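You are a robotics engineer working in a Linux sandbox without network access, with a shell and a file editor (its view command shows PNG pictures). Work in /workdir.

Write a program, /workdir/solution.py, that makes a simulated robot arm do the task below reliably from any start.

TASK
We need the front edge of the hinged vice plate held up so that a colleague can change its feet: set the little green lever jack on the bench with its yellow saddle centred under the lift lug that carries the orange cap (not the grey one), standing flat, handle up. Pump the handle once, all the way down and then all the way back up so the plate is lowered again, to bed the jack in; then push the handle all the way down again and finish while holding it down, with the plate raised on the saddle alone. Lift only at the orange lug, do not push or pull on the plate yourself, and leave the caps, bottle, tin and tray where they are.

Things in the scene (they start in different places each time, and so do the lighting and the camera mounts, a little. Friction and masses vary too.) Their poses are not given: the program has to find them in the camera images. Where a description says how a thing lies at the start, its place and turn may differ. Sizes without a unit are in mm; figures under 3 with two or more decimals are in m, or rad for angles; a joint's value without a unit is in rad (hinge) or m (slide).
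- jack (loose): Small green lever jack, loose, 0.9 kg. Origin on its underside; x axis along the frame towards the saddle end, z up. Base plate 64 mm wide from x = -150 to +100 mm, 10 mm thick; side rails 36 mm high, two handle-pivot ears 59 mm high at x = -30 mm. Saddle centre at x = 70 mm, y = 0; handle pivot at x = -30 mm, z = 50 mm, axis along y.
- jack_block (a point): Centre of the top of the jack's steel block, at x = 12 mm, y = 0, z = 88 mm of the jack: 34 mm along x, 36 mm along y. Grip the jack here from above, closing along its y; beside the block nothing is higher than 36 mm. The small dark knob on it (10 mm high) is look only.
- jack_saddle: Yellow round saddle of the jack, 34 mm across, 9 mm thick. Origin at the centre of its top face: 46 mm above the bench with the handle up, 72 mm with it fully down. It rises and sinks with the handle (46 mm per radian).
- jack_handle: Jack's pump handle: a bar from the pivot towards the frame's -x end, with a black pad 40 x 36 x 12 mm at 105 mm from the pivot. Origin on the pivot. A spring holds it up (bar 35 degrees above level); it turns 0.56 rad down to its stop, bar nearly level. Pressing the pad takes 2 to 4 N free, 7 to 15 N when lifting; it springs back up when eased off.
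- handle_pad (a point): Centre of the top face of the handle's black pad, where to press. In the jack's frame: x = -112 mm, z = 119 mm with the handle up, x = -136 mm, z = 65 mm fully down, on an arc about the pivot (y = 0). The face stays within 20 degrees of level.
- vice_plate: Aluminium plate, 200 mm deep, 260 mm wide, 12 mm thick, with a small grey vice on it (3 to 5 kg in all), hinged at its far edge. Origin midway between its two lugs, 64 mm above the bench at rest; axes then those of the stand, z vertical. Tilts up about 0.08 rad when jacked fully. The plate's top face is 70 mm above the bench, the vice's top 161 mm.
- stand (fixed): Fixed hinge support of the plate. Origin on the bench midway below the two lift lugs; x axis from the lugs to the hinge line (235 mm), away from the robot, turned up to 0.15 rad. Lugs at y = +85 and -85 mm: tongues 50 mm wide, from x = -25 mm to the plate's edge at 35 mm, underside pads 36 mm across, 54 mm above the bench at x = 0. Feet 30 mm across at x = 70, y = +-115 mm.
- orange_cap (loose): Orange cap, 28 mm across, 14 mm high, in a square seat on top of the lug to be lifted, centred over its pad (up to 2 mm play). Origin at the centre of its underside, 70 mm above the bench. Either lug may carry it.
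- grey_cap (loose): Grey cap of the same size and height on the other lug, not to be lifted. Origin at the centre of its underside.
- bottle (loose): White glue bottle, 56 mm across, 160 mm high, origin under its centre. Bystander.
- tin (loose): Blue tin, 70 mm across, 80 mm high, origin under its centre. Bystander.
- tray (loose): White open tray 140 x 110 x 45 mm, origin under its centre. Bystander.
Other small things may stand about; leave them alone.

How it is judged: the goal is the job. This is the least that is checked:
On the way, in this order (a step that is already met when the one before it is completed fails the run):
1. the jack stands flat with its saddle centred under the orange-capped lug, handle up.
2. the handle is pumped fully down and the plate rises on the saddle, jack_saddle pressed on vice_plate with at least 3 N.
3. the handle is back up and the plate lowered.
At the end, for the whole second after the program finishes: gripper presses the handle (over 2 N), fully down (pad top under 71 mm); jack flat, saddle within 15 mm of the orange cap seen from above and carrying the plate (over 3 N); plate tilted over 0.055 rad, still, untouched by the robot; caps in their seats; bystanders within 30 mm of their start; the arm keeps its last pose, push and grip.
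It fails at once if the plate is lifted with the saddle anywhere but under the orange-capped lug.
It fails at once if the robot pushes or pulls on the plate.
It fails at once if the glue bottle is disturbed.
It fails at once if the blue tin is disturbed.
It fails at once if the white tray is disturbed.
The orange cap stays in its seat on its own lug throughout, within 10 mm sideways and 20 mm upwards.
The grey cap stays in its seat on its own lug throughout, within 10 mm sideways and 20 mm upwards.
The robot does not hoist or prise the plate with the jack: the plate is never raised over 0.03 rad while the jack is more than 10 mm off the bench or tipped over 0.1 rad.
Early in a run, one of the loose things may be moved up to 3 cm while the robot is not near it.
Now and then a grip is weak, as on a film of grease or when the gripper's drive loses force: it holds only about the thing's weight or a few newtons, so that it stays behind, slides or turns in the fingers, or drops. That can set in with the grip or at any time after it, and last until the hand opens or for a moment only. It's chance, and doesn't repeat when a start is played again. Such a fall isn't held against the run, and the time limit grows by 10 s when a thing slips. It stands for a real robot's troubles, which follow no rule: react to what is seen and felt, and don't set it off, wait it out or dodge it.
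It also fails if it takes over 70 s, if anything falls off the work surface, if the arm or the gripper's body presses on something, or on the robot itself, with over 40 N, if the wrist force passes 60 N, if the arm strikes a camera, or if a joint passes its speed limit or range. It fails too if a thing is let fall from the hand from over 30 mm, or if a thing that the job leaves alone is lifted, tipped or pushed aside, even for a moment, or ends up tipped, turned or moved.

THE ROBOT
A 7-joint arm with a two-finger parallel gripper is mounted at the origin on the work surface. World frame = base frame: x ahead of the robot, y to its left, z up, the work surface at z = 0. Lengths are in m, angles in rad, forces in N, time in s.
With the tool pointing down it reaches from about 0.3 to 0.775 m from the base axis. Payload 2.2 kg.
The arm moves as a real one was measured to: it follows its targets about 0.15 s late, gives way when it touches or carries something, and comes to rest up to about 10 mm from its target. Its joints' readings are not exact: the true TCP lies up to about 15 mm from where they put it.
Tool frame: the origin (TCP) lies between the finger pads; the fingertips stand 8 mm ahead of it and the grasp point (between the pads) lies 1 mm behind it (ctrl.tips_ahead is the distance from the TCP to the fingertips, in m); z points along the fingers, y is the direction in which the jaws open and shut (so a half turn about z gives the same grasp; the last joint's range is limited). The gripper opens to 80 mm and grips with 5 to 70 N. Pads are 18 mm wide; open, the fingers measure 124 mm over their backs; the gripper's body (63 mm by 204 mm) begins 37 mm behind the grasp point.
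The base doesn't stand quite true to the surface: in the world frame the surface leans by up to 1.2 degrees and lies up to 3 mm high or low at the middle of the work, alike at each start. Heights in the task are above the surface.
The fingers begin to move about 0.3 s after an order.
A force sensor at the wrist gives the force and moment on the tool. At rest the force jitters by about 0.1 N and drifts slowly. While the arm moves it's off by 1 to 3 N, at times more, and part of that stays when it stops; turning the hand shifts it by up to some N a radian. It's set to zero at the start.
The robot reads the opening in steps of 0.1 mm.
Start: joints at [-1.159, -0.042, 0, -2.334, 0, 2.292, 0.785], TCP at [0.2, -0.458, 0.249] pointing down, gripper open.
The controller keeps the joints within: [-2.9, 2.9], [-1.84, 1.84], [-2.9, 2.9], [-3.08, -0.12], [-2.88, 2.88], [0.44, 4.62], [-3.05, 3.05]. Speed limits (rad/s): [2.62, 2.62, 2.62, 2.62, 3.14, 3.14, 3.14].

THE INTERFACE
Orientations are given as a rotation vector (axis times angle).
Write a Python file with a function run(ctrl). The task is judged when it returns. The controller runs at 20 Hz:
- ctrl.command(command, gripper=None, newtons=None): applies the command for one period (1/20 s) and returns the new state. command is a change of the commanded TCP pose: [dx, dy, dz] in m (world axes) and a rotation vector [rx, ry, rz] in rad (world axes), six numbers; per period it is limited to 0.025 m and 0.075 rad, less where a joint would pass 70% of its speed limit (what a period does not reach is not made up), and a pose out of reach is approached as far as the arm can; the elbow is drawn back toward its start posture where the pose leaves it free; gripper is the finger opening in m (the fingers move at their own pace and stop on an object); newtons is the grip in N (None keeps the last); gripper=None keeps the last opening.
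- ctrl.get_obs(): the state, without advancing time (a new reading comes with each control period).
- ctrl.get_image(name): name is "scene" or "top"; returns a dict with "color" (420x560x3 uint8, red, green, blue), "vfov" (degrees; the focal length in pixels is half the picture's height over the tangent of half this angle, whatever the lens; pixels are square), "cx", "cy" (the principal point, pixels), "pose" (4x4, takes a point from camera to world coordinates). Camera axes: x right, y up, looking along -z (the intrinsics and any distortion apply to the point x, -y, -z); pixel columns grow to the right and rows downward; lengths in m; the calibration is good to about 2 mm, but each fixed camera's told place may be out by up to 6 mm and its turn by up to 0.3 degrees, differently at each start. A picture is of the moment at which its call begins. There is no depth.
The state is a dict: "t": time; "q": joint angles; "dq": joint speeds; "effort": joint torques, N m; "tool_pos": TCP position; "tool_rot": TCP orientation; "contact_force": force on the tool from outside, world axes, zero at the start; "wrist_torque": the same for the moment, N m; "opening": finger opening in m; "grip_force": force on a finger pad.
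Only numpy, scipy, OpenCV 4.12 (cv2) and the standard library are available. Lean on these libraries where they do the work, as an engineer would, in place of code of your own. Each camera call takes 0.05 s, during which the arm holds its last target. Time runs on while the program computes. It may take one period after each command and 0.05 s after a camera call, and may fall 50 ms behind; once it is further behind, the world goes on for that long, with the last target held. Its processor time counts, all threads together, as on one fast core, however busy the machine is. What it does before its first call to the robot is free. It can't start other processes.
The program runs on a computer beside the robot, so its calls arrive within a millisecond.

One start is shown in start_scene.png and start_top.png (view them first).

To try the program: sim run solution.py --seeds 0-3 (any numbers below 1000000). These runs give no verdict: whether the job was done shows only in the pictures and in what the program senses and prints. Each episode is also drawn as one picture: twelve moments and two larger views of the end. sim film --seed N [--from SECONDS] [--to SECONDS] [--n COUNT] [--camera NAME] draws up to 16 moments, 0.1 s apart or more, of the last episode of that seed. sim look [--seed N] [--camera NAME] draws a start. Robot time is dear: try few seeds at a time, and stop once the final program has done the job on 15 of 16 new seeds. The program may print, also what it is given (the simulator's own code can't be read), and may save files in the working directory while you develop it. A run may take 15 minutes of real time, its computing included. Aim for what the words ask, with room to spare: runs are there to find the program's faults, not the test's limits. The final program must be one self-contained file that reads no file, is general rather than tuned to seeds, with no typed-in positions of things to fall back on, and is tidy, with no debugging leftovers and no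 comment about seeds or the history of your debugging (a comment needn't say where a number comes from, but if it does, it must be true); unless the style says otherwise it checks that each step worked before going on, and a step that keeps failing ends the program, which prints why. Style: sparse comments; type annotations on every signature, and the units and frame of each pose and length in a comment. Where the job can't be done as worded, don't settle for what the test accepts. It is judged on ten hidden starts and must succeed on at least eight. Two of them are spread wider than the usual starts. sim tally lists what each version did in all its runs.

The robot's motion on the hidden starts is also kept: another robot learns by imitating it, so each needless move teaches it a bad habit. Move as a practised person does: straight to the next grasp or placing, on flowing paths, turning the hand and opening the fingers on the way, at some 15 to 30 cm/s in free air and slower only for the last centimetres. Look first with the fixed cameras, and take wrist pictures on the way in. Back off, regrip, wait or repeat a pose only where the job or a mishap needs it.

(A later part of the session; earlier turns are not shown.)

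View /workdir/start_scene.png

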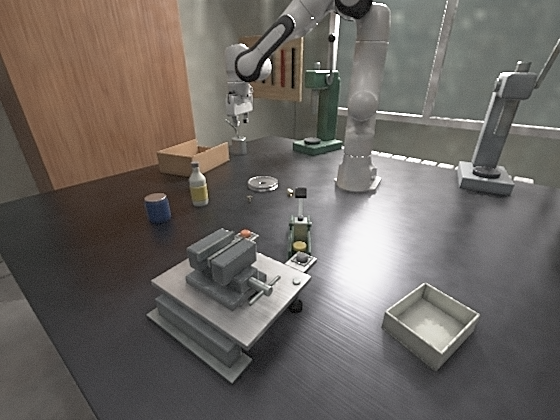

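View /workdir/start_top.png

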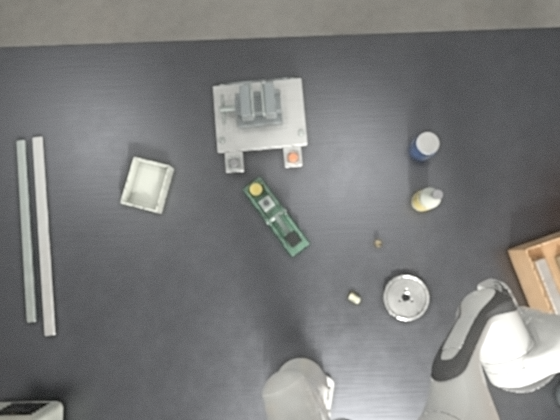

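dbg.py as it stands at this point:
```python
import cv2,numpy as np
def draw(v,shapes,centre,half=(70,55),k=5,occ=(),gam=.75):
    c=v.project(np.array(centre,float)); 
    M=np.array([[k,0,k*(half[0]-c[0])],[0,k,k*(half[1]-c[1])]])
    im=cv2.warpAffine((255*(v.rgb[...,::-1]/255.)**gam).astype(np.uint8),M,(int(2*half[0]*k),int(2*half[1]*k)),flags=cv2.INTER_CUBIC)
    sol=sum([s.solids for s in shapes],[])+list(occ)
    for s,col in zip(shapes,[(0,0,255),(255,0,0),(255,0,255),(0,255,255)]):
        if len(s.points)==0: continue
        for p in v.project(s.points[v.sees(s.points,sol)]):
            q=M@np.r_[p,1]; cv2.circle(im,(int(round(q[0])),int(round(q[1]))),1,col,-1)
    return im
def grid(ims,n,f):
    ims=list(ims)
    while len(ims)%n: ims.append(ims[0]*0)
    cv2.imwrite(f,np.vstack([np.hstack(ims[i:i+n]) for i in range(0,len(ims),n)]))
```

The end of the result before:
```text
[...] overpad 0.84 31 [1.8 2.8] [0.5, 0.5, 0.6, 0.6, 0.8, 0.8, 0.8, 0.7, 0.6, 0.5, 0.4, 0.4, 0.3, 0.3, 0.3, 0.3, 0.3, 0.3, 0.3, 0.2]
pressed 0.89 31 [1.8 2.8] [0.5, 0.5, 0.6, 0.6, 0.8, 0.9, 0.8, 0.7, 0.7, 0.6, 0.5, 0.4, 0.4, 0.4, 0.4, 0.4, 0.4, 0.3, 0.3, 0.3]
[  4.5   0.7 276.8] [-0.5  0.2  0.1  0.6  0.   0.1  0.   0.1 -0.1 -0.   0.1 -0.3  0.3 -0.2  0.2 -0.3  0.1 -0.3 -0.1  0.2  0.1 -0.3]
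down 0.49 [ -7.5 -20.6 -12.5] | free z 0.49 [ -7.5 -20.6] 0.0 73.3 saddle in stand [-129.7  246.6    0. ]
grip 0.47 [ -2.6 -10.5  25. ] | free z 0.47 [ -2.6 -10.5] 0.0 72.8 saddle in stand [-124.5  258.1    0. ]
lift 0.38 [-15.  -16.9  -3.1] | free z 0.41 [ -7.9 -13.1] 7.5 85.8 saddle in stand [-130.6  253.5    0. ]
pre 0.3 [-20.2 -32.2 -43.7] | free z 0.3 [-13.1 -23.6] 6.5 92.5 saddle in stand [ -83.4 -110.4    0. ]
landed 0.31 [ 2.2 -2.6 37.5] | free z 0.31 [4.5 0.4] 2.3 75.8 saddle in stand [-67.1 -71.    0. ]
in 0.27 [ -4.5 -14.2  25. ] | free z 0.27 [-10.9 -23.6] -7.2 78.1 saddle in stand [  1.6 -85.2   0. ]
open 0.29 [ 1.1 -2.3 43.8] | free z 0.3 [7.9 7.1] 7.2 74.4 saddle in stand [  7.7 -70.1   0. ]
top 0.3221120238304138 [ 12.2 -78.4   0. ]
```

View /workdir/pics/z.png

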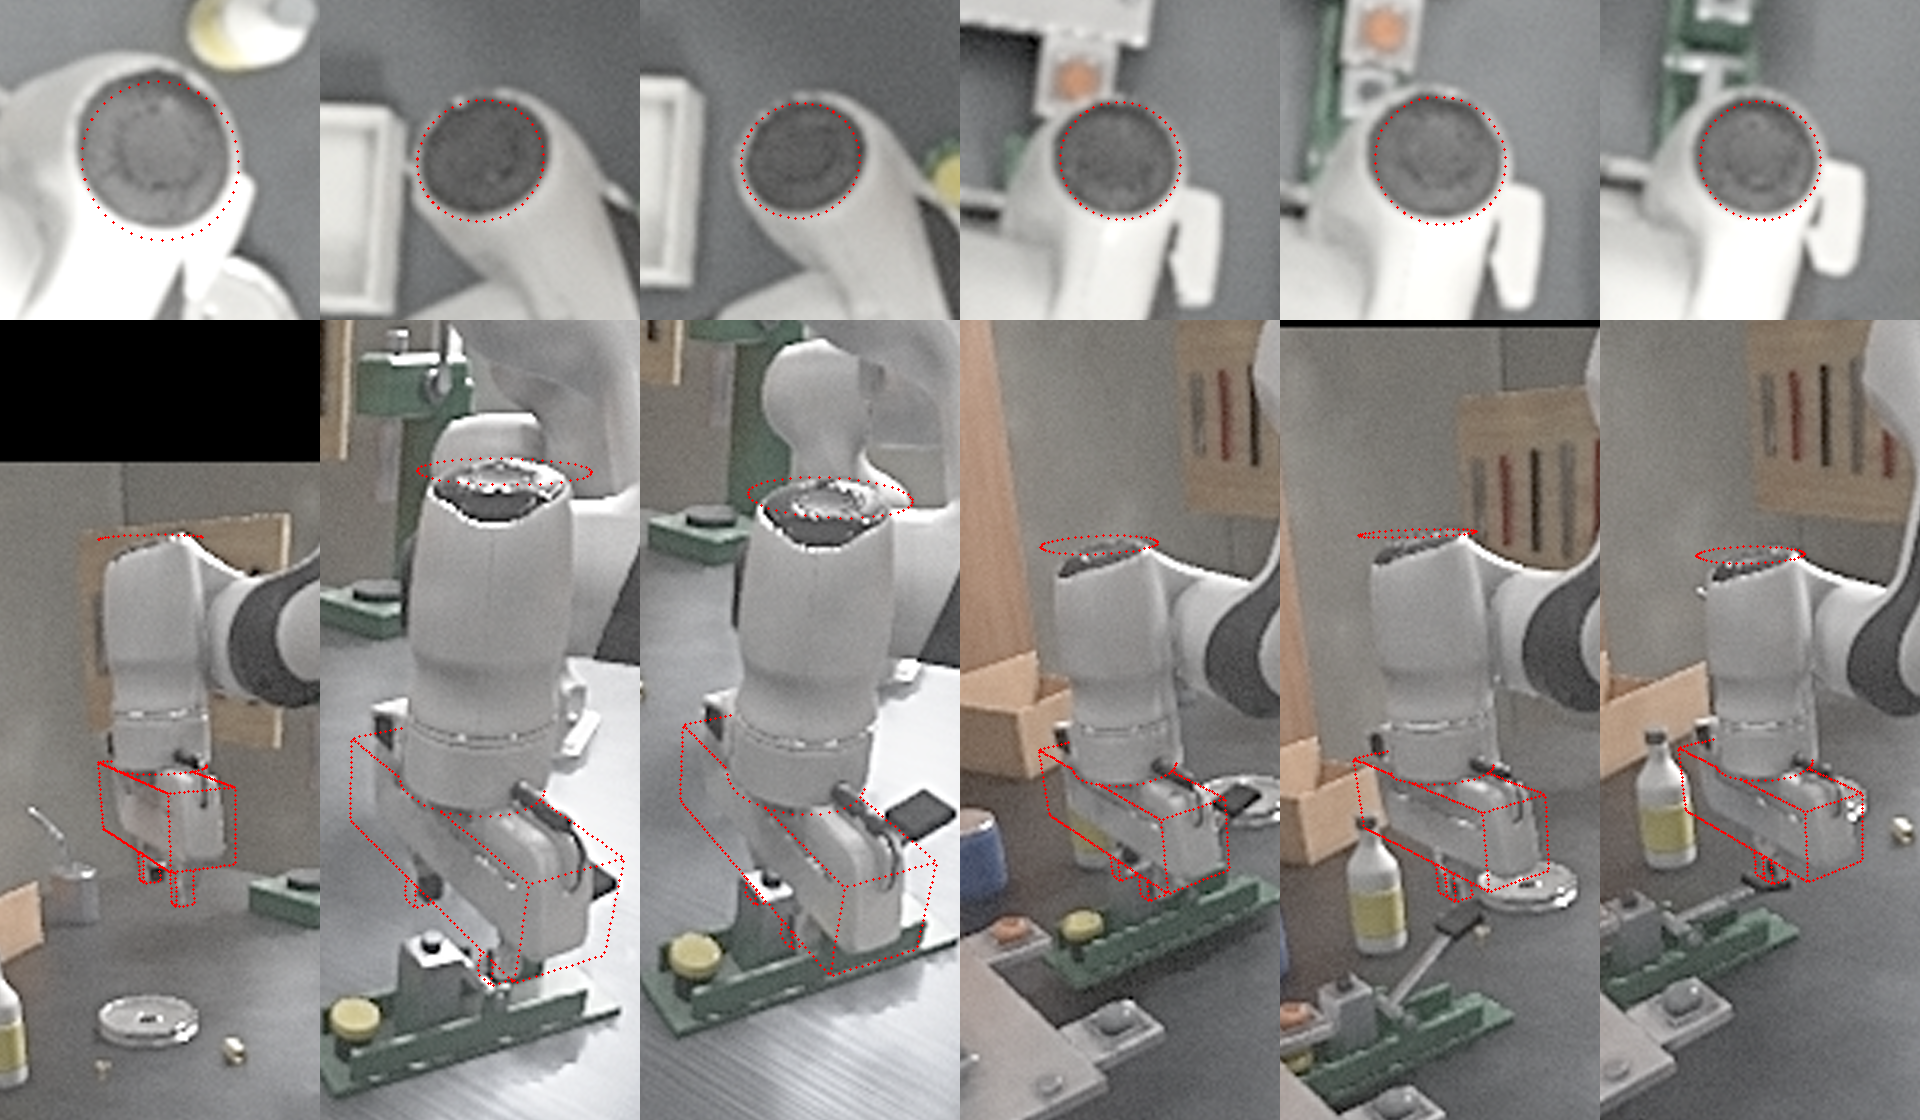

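```bash
cd /workdir; cat > p1.py <<'E'
"""Set the lever jack under the orange lug, pump it once, then hold the plate up.

Units are m, rad, N and s unless a comment says mm. Everything is in the bench frame (the
world frame levelled on the work surface) unless a comment names another. A "pose" is
(x, y, yaw) on the bench, a "waypoint" is (x, y, z, yaw) of the TCP pointing down, and a
"transform" is a 4x4 matrix.
"""
from collections import deque
from collections.abc import Iterator, Sequence
from functools import cached_property
from itertools import product
from typing import Any

import cv2
import numpy as np
from numpy.typing import ArrayLike
from scipy.interpolate import BSpline, make_interp_spline
from scipy.ndimage import gaussian_filter1d, map_coordinates
from scipy.optimize import minimize
from scipy.spatial import ConvexHull
from scipy.spatial.transform import Rotation

Array = np.ndarray
cv2.setNumThreads(1)

BENCH_LEAN = (-0.013, -0.005, 0.0)  # rad, rotation vector of the surface, world frame
BENCH_RISE = 0.0                    # m, world height of the surface at the base axis

SADDLE_X = 0.070                    # m, jack frame
GRIP_X, GRIP_Z = 0.011, 0.070       # m, jack frame: the TCP on the block
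PIVOT = np.array([-0.030, 0.050])   # m, jack frame (x, z)
PAD_UP = np.array([-0.112, 0.119])  # m, jack frame (x, z)
PAD_TRAVEL = 0.054                  # m, vertical
BLOCK_WIDTH = 0.036                 # m
JACK_WEIGHT = 8.8                   # N
LUG_Y, HINGE_X = 0.085, 0.235       # m, stand frame

CARRY_HEIGHT = 0.014                # m, jack above the bench
LEAD_IN = 0.085                     # m, straight run of the saddle to its place
CENTRED = 0.007                     # m, most the saddle may be off before pumping
PRESS_FORCE = 25.0                  # N, holds the handle on its stop
GOOD_FIT = 0.3                      # least image score of a thing that is really there
TRIES = 4


class Failure(Exception):
    """The job cannot go on."""


class Mishap(Exception):
    """A step went wrong in a way that a fresh grip can mend."""


# ---------------------------------------------------------------- geometry

def transform(shift: ArrayLike, turn: ArrayLike = (0, 0, 0)) -> Array:
    # shift in m and rotation vector in rad, both in the parent frame
    t = np.eye(4)
    t[:3, :3], t[:3, 3] = Rotation.from_rotvec(turn).as_matrix(), shift
    return t


def frame(pose: ArrayLike) -> Array:
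    # pose (m, m, rad) -> transform from the thing's frame to the bench frame
    return transform((pose[0], pose[1], 0), (0, 0, pose[2]))


def apply(t: Array, points: ArrayLike) -> Array:
    # points in m, from the child frame of t to its parent frame
    return np.asarray(points) @ t[:3, :3].T + t[:3, 3]


def offset(pose: ArrayLike, x: ArrayLike, y: ArrayLike = 0.0) -> Array:
    # poses (m, m, rad) on the bench, moved by x, y (m) in their own frames; broadcasts
    px, py, yaw = np.moveaxis(np.asarray(pose, float), -1, 0)
    c, s = np.cos(yaw), np.sin(yaw)
    return np.stack(np.broadcast_arrays(px + c * x - s * y, py + s * x + c * y, yaw), -1)


def wrap(angle: ArrayLike) -> Array:
    # rad, into [-pi, pi)
    return (angle + np.pi) % (2 * np.pi) - np.pi


def apart(a: Array, b: Array) -> float:
    # horizontal distance (m) between two places, poses or waypoints in the same frame
    return float(np.hypot(*(a[:2] - b[:2])))


TO_BENCH = np.linalg.inv(transform((0, 0, BENCH_RISE), BENCH_LEAN))  # from the world frame


class Shape:
    """Edge samples to match in pictures, and the convex solids that hide what is behind."""

    def __init__(self, points: Array, tangents: Array, tints: Array, solids: list[Array]) -> None:
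        # points and the solids' face planes in m, in the shape's frame; tints: (green, yellow)
        self.points, self.tangents, self.tints, self.solids = points, tangents, tints, solids

    def __add__(self, other: "Shape") -> "Shape":
        return Shape(np.vstack([self.points, other.points]),
                     np.vstack([self.tangents, other.tangents]),
                     np.vstack([self.tints, other.tints]), self.solids + other.solids)

    def moved(self, t: Array) -> "Shape":
        # t: transform (m) from the shape's frame to the new one
        back = np.linalg.inv(t)
        return Shape(apply(t, self.points), self.tangents @ t[:3, :3].T, self.tints,
                     [s @ back for s in self.solids])

    def blank(self) -> "Shape":
        return Shape(self.points[:0], self.tangents[:0], self.tints[:0], self.solids)


PLAIN, GREEN, YELLOW = (0, 0), (1, 0), (0, 1)


def prism(outline: Array, z0: float, z1: float, tint: Sequence[int], step: float) -> Shape:
    # outline, heights and sample spacing in mm, in the part's frame
    low, high = (np.c_[outline, np.full(len(outline), z)] for z in (z0, z1))
    edges = [*zip(low, np.roll(low, 1, 0)), *zip(high, np.roll(high, 1, 0))]
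    if len(outline) == 4:
        edges += zip(low, high)
    points, tangents = [], []
    for a, b in edges:
        length = np.linalg.norm(b - a)
        count = max(1, int(length / step))
        points += [a + (b - a) * (i + 0.5) / count for i in range(count)]
        tangents += [(b - a) / length] * count
    planes = np.unique(ConvexHull(np.vstack([low, high]) / 1000).equations.round(6), axis=0)
    return Shape(np.array(points) / 1000, np.array(tangents), np.tile(tint, (len(points), 1)),
                 [planes])


def box(x0: float, x1: float, y0: float, y1: float, z0: float, z1: float,
        tint: Sequence[int] = PLAIN, step: float = 5) -> Shape:
    # mm, in the part's frame
    return prism(np.array([[x0, y0], [x1, y0], [x1, y1], [x0, y1]], float), z0, z1, tint, step)


def disc(x: float, y: float, radius: float, z0: float, z1: float,
         tint: Sequence[int] = PLAIN, sides: int = 10) -> Shape:
    # mm, in the part's frame; one sample to a side
    a = np.linspace(0, 2 * np.pi, sides, endpoint=False)
    return prism(np.c_[x + radius * np.cos(a), y + radius * np.sin(a)], z0, z1, tint, np.inf)


# Models in mm (their transforms in m), in the jack, stand and tool frames.
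JACK = (box(-150, 100, -32, 32, 0, 10, GREEN) + box(-5, 29, -18, 18, 10, 88)
        + box(-115, 85, -29, -24, 10, 36, GREEN, 8) + box(-115, 85, 24, 29, 10, 36, GREEN, 8)
        + box(-41, -19, -29, -24, 30, 59, GREEN, 8) + box(-41, -19, 24, 29, 30, 59, GREEN, 8)
        + disc(70, 0, 17, 37, 46, YELLOW, 40) + disc(70, 0, 11, 10, 37).blank()
        + box(-20, 20, -18, 18, -12, 0, step=3).moved(
            transform((PAD_UP[0], 0, PAD_UP[1]), (0, 0.28, 0)))
        + box(-90, 0, -7, 7, -4, 4, step=8).moved(
            transform((PIVOT[0], 0, PIVOT[1]), (0, 0.611, 0))))
PLATE = (box(35, 235, -130, 130, 58, 70, step=8)
         + box(-25, 40, 60, 110, 58, 70, step=3) + box(-25, 40, -110, -60, 58, 70, step=3)
         + (box(100, 220, -65, 65, 70, 161)
            + disc(0, 85, 14, 70, 84) + disc(0, -85, 14, 70, 84)).blank())
HAND = (box(-30, 30, -102, 102, -104, -38) + box(-11, 11, -42, 42, -38, 8)
        + disc(0, 0, 46, -280, -104)).blank()
WRIST_COVER = disc(0, 0, 31.3, -277, -276.9, sides=32)  # the dark disc on top of the wrist


# ---------------------------------------------------------------- pictures

class View:
    """One picture with its camera."""

    def __init__(self, shot: dict[str, Any], to_bench: Array = TO_BENCH) -> None:
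        # to_bench: transform (m) from the frame the camera is told in to the bench frame
        self.rgb = shot["color"]
        self.camera = to_bench @ shot["pose"]  # m, camera frame to bench frame
        self.focal = len(self.rgb) / 2 / np.tan(np.radians(shot["vfov"]) / 2)  # pixels
        self.centre = np.array([shot["cx"], shot["cy"]])  # pixels
        self.hidden = np.zeros(self.rgb.shape[:2], np.uint8)

    def project(self, points: Array) -> Array:
        # points (m, bench frame) -> pixels
        local = (points - self.camera[:3, 3]) @ self.camera[:3, :3]
        return self.centre + self.focal * local[..., :2] / local[..., 2:] * [-1, 1]

    def locate(self, pixels: Array, z: float) -> Array:
        # pixels -> (x, y) at height z, m, bench frame
        d = (pixels - self.centre) / self.focal
        ray = np.stack([d[..., 0], -d[..., 1], -np.ones(d.shape[:-1])], -1) @ self.camera[:3, :3].T
        return self.camera[:2, 3] + ray[..., :2] * (z - self.camera[2, 3]) / ray[..., 2:]

    def hide(self, a: Array, b: Array, radius: float) -> None:
        # disregard the capsule from a to b; m, bench frame
        turn = np.linspace(0, 2 * np.pi, 12, endpoint=False)
        ring = radius * np.c_[np.cos(turn), np.sin(turn)] @ self.camera[:3, :2].T
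        pixels = self.project(np.vstack([a + ring, b + ring])).astype(np.int32)
        cv2.fillConvexPoly(self.hidden, cv2.convexHull(pixels), 1)

    def sees(self, points: Array, solids: Sequence[Array] = ()) -> Array:
        # which points (m, bench frame) are in plain sight
        seen = map_coordinates(self.hidden, self.project(points).T[::-1], order=0, cval=1) == 0
        rays = (self.camera[:3, 3] - points).T
        for planes in solids:
            rate = planes[:, :3] @ rays + 1e-12
            cross = -(planes[:, :3] @ points.T + planes[:, 3:] + 3e-4) / rate
            enter = np.where(rate < 0, cross, 0).max(0)
            seen &= enter >= np.where(rate > 0, cross, 1).min(0)
        return seen

    @cached_property
    def colours(self) -> dict[str, Array]:
        """Colour masks, judged against the picture's median so that the light's tint cancels."""
        lab = cv2.cvtColor(cv2.GaussianBlur(self.rgb, (0, 0), 0.8), cv2.COLOR_RGB2LAB)
        a, b = (c.astype(np.int16) - int(np.median(c[::6, ::6])) for c in cv2.split(lab)[1:])
        return {"green": (a < -4) & (b < -a), "yellow": (b > 13) & (2 * abs(a) < b),
                "orange": (a > 10) & (b > 10) & (5 * a > 2 * b), "blue": b < -9}

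    def blobs(self, colour: str, least: int, most: int) -> Array:
        # centres in pixels, largest first, of the patches with an area (pixels) in the range
        _, _, stats, centres = cv2.connectedComponentsWithStats(self.colours[colour].view(np.uint8))
        area = stats[:, cv2.CC_STAT_AREA]
        return centres[[i for i in np.argsort(-area) if least <= area[i] <= most]]

    def evidence(self, window: tuple[slice, slice]) -> Array:
        """Per pixel: edge strength as a double-angle vector, nearness to green and to yellow."""
        image = cv2.GaussianBlur(np.sqrt(self.rgb[window] + np.float32(10)), (0, 0), 0.6)
        image = cv2.transform(image, np.float32([[0.33, 0.34, 0.33], [1, -1, 0], [0.4, 0.4, -0.8]]))
        gx, gy = (cv2.Scharr(image, -1, i, 1 - i, scale=1 / 32) for i in (1, 0))
        xx, yy, xy = (np.einsum("ijk,ijk->ij", p, q) for p, q in ((gx, gx), (gy, gy), (gx, gy)))
        strength = np.sqrt(xx + yy + 1e-9)
        scale = strength * (cv2.GaussianBlur(cv2.dilate(strength, None), (0, 0), 1.5) + 0.15)
        near = [cv2.GaussianBlur(cv2.dilate(np.float32(self.colours[c][window]), None), (0, 0), 0.7)
                for c in ("green", "yellow")]
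        return np.dstack([(xx - yy) / scale, 2 * xy / scale, *near]) * (
            1 - self.hidden[window][..., None])


class Match:
    """Scores small moves of a shape against one picture."""

    def __init__(self, view: View, shape: Shape, pivot: Array) -> None:
        # shape and the point (x, y) it turns about: m, bench frame
        seen = view.sees(shape.points, shape.solids)
        self.size = 0.0
        if seen.sum() < 12:
            return
        points = shape.points[seen]
        pixels = view.project(points)
        along = view.project(points + 1e-3 * shape.tangents[seen]) - pixels
        length, angle = np.hypot(*along.T), 2 * np.arctan2(along[:, 1], along[:, 0])
        length /= length.max()
        self.size = float(length.sum())
        wanted = np.c_[-np.cos(angle), -np.sin(angle), shape.tints[seen] * [0.3, 0.6]]
        self.weights = np.float32(wanted * length[:, None]).ravel()
        moves = [np.eye(3)[0], np.eye(3)[1], np.cross([0, 0, 1], points - [*pivot[:2], 0]),
                 np.eye(3)[2]]
        self.slopes = np.float32([(view.project(points + m / 1e3) - pixels).ravel() * 1e3
                                  for m in moves])
        low, high = (pixels.min(0) - 30).clip(0).astype(int), (pixels.max(0) + 30).astype(int)
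        self.field = view.evidence(np.s_[low[1]:high[1], low[0]:high[0]])
        self.pixels = np.float32(pixels - low).ravel()

    def score(self, moves: Array) -> Array:
        # moves: rows of (x, y[, yaw[, z]]) in m and rad, bench frame
        if not self.size:
            return np.zeros(len(moves))
        pixels = self.pixels + np.float32(moves) @ self.slopes[:moves.shape[1]]
        found = cv2.remap(self.field, pixels.reshape(len(moves), -1, 2), None, cv2.INTER_LINEAR)
        return found.reshape(len(moves), -1) @ self.weights


def agreement(matches: Sequence[Match], moves: ArrayLike = (0, 0)) -> Array:
    # mean score of each move (x, y[, yaw[, z]]; m and rad, bench frame)
    moves = np.atleast_2d(moves)
    return sum(m.score(moves) for m in matches) / max(sum(m.size for m in matches), 1)


def search(matches: Sequence[Match], span: Sequence[float]) -> tuple[Array, float]:
    # best move (x, y[, yaw[, z]]; m and rad, bench frame) within about +-span, and its score
    step = np.array([0.004, 0.004, 0.04, 0.004])[:len(span)]
    grid = np.array(list(product(*(np.arange(-n, n + 1) for n in np.round(span / step)))))
    start = grid[agreement(matches, grid * step).argmax()]
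    simplex = np.vstack([start, start + 0.5 * np.eye(len(span))])
    best = minimize(lambda u: -agreement(matches, u * step)[0], start, method="Nelder-Mead",
                    options={"initial_simplex": simplex, "xatol": 0.04, "fatol": 1e-3})
    return best.x * step, -float(best.fun)


def fit(views: Sequence[View], model: Shape, guess: Array, span: Sequence[float],
        others: Shape | None = None) -> tuple[Array, float]:
    # pose (m, m, rad; bench frame) of the model within about +-span of the guess, and its score
    shape = model.moved(frame(guess))
    shape = shape + others if others else shape
    move, score = search([Match(view, shape, guess) for view in views], span)
    return guess + move, score


def find_stand(top: View) -> tuple[Array, Array]:
    # poses (m, m, rad; bench frame) of the stand and of the pad under the orange cap
    found = []
    for pixel, side, yaw in product(top.blobs("orange", 15, 170), (1, -1), (-0.2, 0, 0.2)):
        cap = top.locate(pixel, 0.08)
        match = Match(top, PLATE.moved(frame(offset([*cap, yaw], 0, -side * LUG_Y))), cap)
        turns = np.linspace(-0.1, 0.1, 21)
        scores = agreement([match], np.outer(turns, [0, 0, 1]))
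        found.append((scores.max(), side, [*cap, yaw + turns[scores.argmax()]]))
    if not found:
        raise Failure("no orange cap in sight")
    _, side, lug = max(found)
    stand, score = fit([top], PLATE, offset(lug, 0, -side * LUG_Y), (0.008, 0.008, 0.04))
    if score < GOOD_FIT:
        raise Failure("no vice plate at the orange cap")
    return stand, offset(stand, 0, side * LUG_Y)


def find_jack(top: View, plate: Shape) -> Array:
    # pose (m, m, rad; bench frame) of the jack, wherever it stands
    green = top.locate(np.argwhere(top.colours["green"] & (top.hidden == 0))[:, ::-1], 0.02)
    if len(green) < 50:
        raise Failure("no green jack in sight")
    spots = green[::len(green) // 50]
    near = np.linalg.norm(green - spots[:, None], axis=2) < 0.13
    middle = green[near[near.sum(1).argmax()]].mean(0)
    green = green[np.hypot(*(green - middle).T) < 0.19]
    dx, dy, x, y = cv2.fitLine(np.float32(green), cv2.DIST_L2, 0, 0.01, 0.01).ravel()
    saddles = [s for s in top.locate(top.blobs("yellow", 15, 260), 0.044) if apart(s, middle) < 0.2]
    guesses = []
    for axis in (np.array([dx, dy]), -np.array([dx, dy])):
        yaw = np.arctan2(axis[1], axis[0])
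        tail = np.percentile((green - [x, y]) @ axis, 1)
        guesses.append(offset([x, y, yaw], tail + 0.147))
        guesses += [offset([*s, yaw], -SADDLE_X) for s in saddles if (s - [x, y]) @ axis > 0]
    rough, _ = max((fit([top], JACK, guess, (0.016, 0.016, 0.16), plate) for guess in guesses),
                   key=lambda found: found[1])
    jack, score = fit([top], JACK, rough, (0.004, 0.004, 0.04), plate)
    if score < GOOD_FIT:
        raise Failure("the jack is not standing upright in sight")
    return jack
E
cat > t5.py <<'E'
from p1 import *; from dbg import *; import pickle,glob,time
np.set_printoptions(precision=1,suppress=True,linewidth=200)
log,shots=pickle.load(open(glob.glob('data/e*.pkl')[0],'rb'))
T=lambda o: TO_BENCH@transform(o['tool_pos'],o['tool_rot'])
top=View(shots[0][2]); st,lug=find_stand(top); P=PLATE.moved(frame(st)); j=find_jack(top,P.blank())
reg=TO_BENCH
for span in ((.032,.032,0,0),(.004,.004,0,.004)):
    d,s=search([Match(View(shots[0][3],reg),P+JACK.moved(frame(j)),st)],span); print(d*1e3,s)
    reg=transform([*st[:2],0])@np.linalg.inv(transform([*(st[:2]+d[:2]),d[3]],[0,0,d[2]]))@reg
ims=[]
for tag,o,t,s in shots[3:11]:
    v=View(s,reg); m=T(o)
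    if tag!='overpad': p=offset([m[0,3],m[1,3],np.arctan2(m[1,0],m[0,0])],-.012)
    t0=time.process_time();oc=P.blank()+HAND.moved(m)
    jj,sj=fit([v],JACK,p,(.016,.016,.04),oc);t0=time.process_time()-t0
    ray=(p[:2]-v.camera[:2,3]);ray/=np.linalg.norm(ray)
    print(tag,round(sj,2),(jj-p)*1e3,'saddle',apply(np.linalg.inv(frame(lug))@frame(jj),[.07,0,0])*1e3,round(t0,3),(agreement([Match(v,JACK.moved(frame(jj))+oc,jj)],np.outer(np.arange(-20,21,4)/1e3,ray))*100).round())
    if tag in('grip','landed','in','overpad'): ims.append(draw(v,[JACK.moved(frame(jj)),P],[*jj[:2],.05],(65,45),7,oc.solids))
grid(ims,2,'pics/z.png')
nom=shots[0][2]
for s in range(48):
    v=View(dict(nom,color=cv2.imread(f'looks/top_{s}.png')[...,::-1].copy())); t0=time.process_time()
    st,lug=find_stand(v); P=PLATE.moved(frame(st)); j=find_jack(v,P.blank());t0=time.process_time()-t0
    print(s,lug*1e3,j*1e3,round(fit([v],PLATE,st,(0,0,0))[1],2),round(fit([v],JACK,j,(0,0,0),P.blank())[1],2),round(t0,2))
E
OPENBLAS_NUM_THREADS=1 python3 t5.py
```

View /workdir/pics/z.png

```text
[-8.  -3.6  6.2  5.8] 0.5338898301124573
[-0.1 -0.1 -0.3  0. ] 0.5384048819541931
down 0.58 [  7.6 -13.   -8.2] saddle [-124.1  326.5    0. ] 0.013 [10. 19. 35. 41. 47. 60. 46. 38. 26. 18. 15.]
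grip 0.61 [12.5 -3.  29.4] saddle [-118.9  337.9    0. ] 0.013 [13. 20. 35. 43. 49. 63. 48. 39. 27. 22. 18.]
lift 0.58 [ 0.3 -9.  -1. ] saddle [-124.8  333.5    0. ] 0.014 [11. 18. 31. 40. 49. 60. 55. 46. 32. 26. 22.]
pre 0.51 [ -0.6 -12.4 -21.3] saddle [-74.7 -16.6   0. ] 0.013 [24. 32. 39. 45. 51. 53. 51. 46. 40. 34. 29.]
landed 0.49 [14.1  4.1 54.5] saddle [-64.3   8.5   0. ] 0.013 [35. 43. 46. 45. 47. 49. 44. 35. 30. 27. 23.]
in 0.4 [13.4  4.2 13.9] saddle [8.7 4.9 0. ] 0.014 [23. 29. 34. 35. 39. 44. 42. 35. 28. 22. 20.]
open 0.38 [14.   6.3 -6.2] saddle [11.3  6.8  0. ] 0.01 [21. 26. 31. 34. 39. 42. 40. 34. 28. 24. 21.]
overpad 0.4 [12.6  4.8  9.7] saddle [10.2  6.3  0. ] 0.01 [25. 32. 37. 39. 40. 42. 39. 31. 27. 23. 20.]
0 [ 695.5 -153.7 -152.7] [ 558.6  238.9 -493.2] 0.67 0.71 0.1
1 [691.3 -32.  147. ] [ 533.   121.8 2282.3] 0.64 0.7 0.09
2 [ 559.7 -216.9 -147.4] [ 590.5  113.9 -202.9] 0.65 0.72 0.13
3 [698.1 -51.6  -6.7] [618.8  63.8 366.3] 0.63 0.73 0.1
4 [ 611.5  -59.7 -150.1] [ 477.7  114.5 2941.6] 0.56 0.75 0.11
5 [645.6  76.2 -62.4] [  493.6    85.9 -1375.1] 0.72 0.79 0.09
6 [630.6 158.5 -54.5] [ 464.1  202.3 2513. ] 0.73 0.77 0.1
7 [ 626.4   23.  -114.8] [ 533.2  -12.  -615.4] 0.7 0.76 0.11
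8 [570.  253.9  50.2] [ 437.4  252.1 2109.1] 0.7 0.74 0.1
9 [587.4 -60.1  98.6] [ 528.2  121.6 3168.1] 0.72 0.81 0.11
10 [ 624.9 -129.5 -143.6] [  601.5   216.7 -1352.8] 0.63 0.73 0.11
11 [ 710.6   -7.6 -137.1] [  531.3   -17.2 -2164.1] 0.61 0.76 0.09
12 [ 584.4   33.5 -111.3] [  486.5    54.9 -1251.7] 0.72 0.78 0.09
13 [ 656.3 -154.1  -70.1] [ 490.4   72.  1252.1] 0.69 0.79 0.1
14 [703.1  82.7  78.6] [  580.8   176.4 -1138.2] 0.66 0.71 0.1
15 [ 727.9  -17.9 -160.1] [620.3 -84.5 428.8] 0.69 0.74 0.09
16 [564.4  -0.2 -35.6] [ 513.2   87.4 2903.9] 0.63 0.81 0.09
17 [707.2  51.1 -64.1] [529.9 106.8 698.3] 0.65 0.76 0.11
18 [ 601.8  -26.2 -158.3] [622.7 137.1 809.8] 0.71 0.77 0.1
19 [ 672.3  219.8 -136.8] [558.4 178.  973.3] 0.71 0.78 0.1
20 [623.6  94.6  -5.4] [ 483.4  100.  1603. ] 0.7 0.76 0.09
21 [ 625.1   28.9 -113.7] [ 452.9  180.7 -996. ] 0.68 0.78 0.1
22 [658.  -73.1  49.1] [ 511.4  149.7 1451.5] 0.71 0.75 0.08
23 [ 662.9 -172.6 -146.6] [ 554.7   72.  1053.5] 0.63 0.72 0.09
24 [ 624.2 -220.5  -29.2] [  498.8   130.7 -2373.6] 0.73 0.79 0.14
25 [ 622.2 -138.2  -21.6] [  546.4   -84.1 -2695.9] 0.65 0.72 0.09
26 [674.2 -16.7  30.7] [ 491.1   97.5 2427.4] 0.69 0.76 0.13
27 [596.8 -96.4 -81.5] [ 505.8   62.4 -953.7] 0.68 0.75 0.18
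28 [ 649.1 -108.8 -155.8] [ 520.3  196.  2374.6] 0.66 0.68 0.09
29 [668.  -74.3 -57.7] [ 571.5   41.6 1088.3] 0.65 0.67 0.09
30 [636.2  59.8  48.8] [ 535.6  217.1 1032.3] 0.75 0.77 0.11
31 [ 613.9 -163.3  -38.7] [522.2 158.  401.1] 0.59 0.75 0.09
32 [582.4   2.9 -41.1] [636.9 137.1 145. ] 0.68 0.75 0.1
33 [ 588.8 -147.2 -105.5] [ 489.4   74.2 1598.5] 0.65 0.76 0.13
34 [663.1  36.1  15.5] [ 469.1   97.  -491.3] 0.62 0.72 0.1
35 [587.7  90.4 146. ] [  511.9     5.7 -2913.4] 0.65 0.78 0.1
36 [ 645.3 -160.7  -52.5] [ 521.8   -9.9 1833.1] 0.68 0.73 0.09
37 [654.2 -17.9  71.5] [475.6 192.6 176.2] 0.71 0.79 0.1
38 [688.6 -85.   14.8] [ 554.4   70.6 2734.6] 0.73 0.72 0.12
39 [700.2  -7.2 -60.2] [553.  -48.1 135.5] 0.63 0.75 0.1
40 [ 637.7   66.  -131.1] [  447.4    10.  -1671.6] 0.73 0.8 0.1
41 [680.7 113.9  91.7] [621.   23.8 523.2] 0.67 0.67 0.1
42 [ 695.3 -159.6   22.1] [ 536.1  113.4 2007.9] 0.7 0.75 0.1
43 [ 584.8 -173.6   88.7] [ 482.4  191.8 1541.7] 0.67 0.8 0.1
44 [579.9 -23.6 164.6] [  474.1    57.  -1673.5] 0.66 0.8 0.1
45 [654.6 -46.   84.3] [ 501.   171.9 3103.2] 0.7 0.8 0.1
46 [ 666.6 -126.9   40.3] [ 490.9  124.  -561.6] 0.64 0.73 0.1
47 [ 588.7 -174.5 -104.5] [ 580.7  262.5 2146.3] 0.7 0.7 0.09
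```

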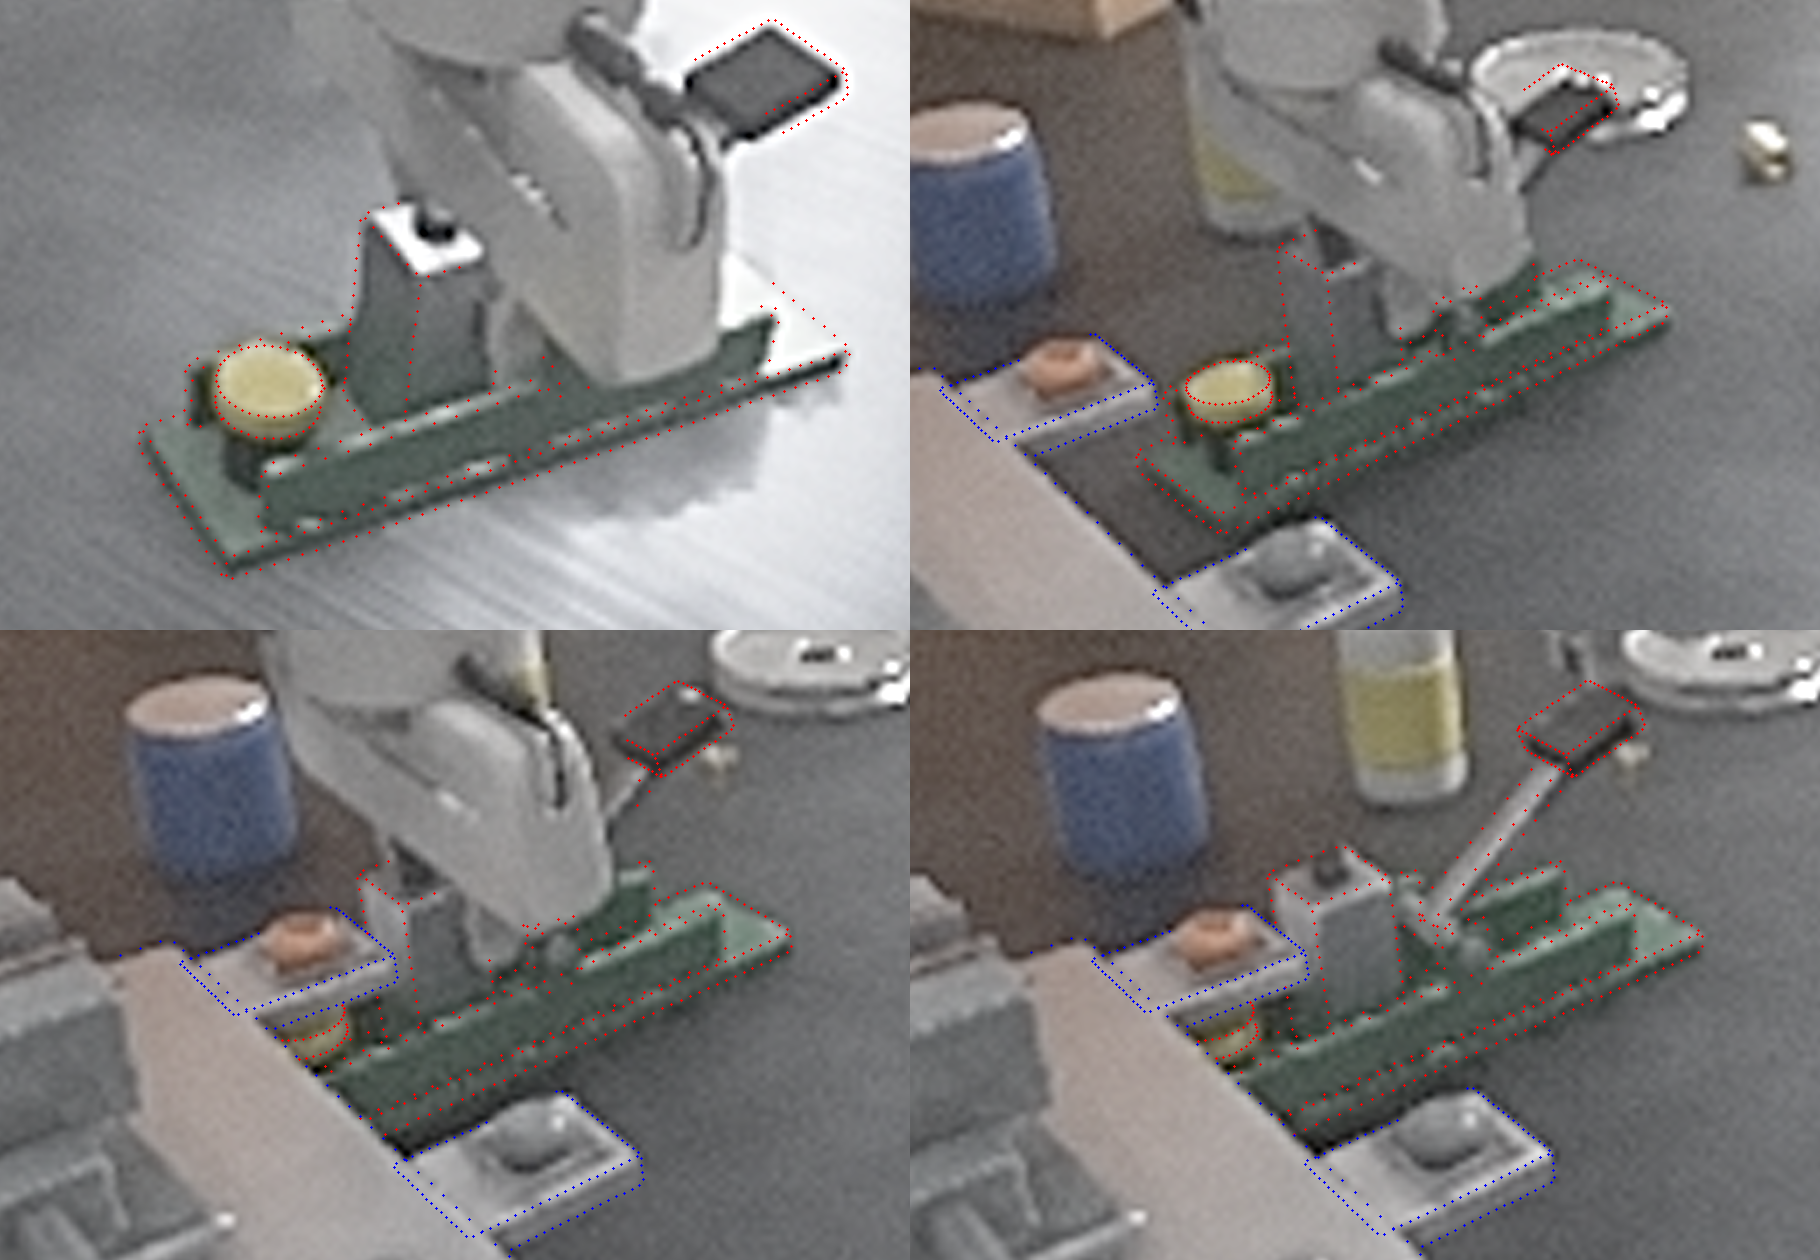

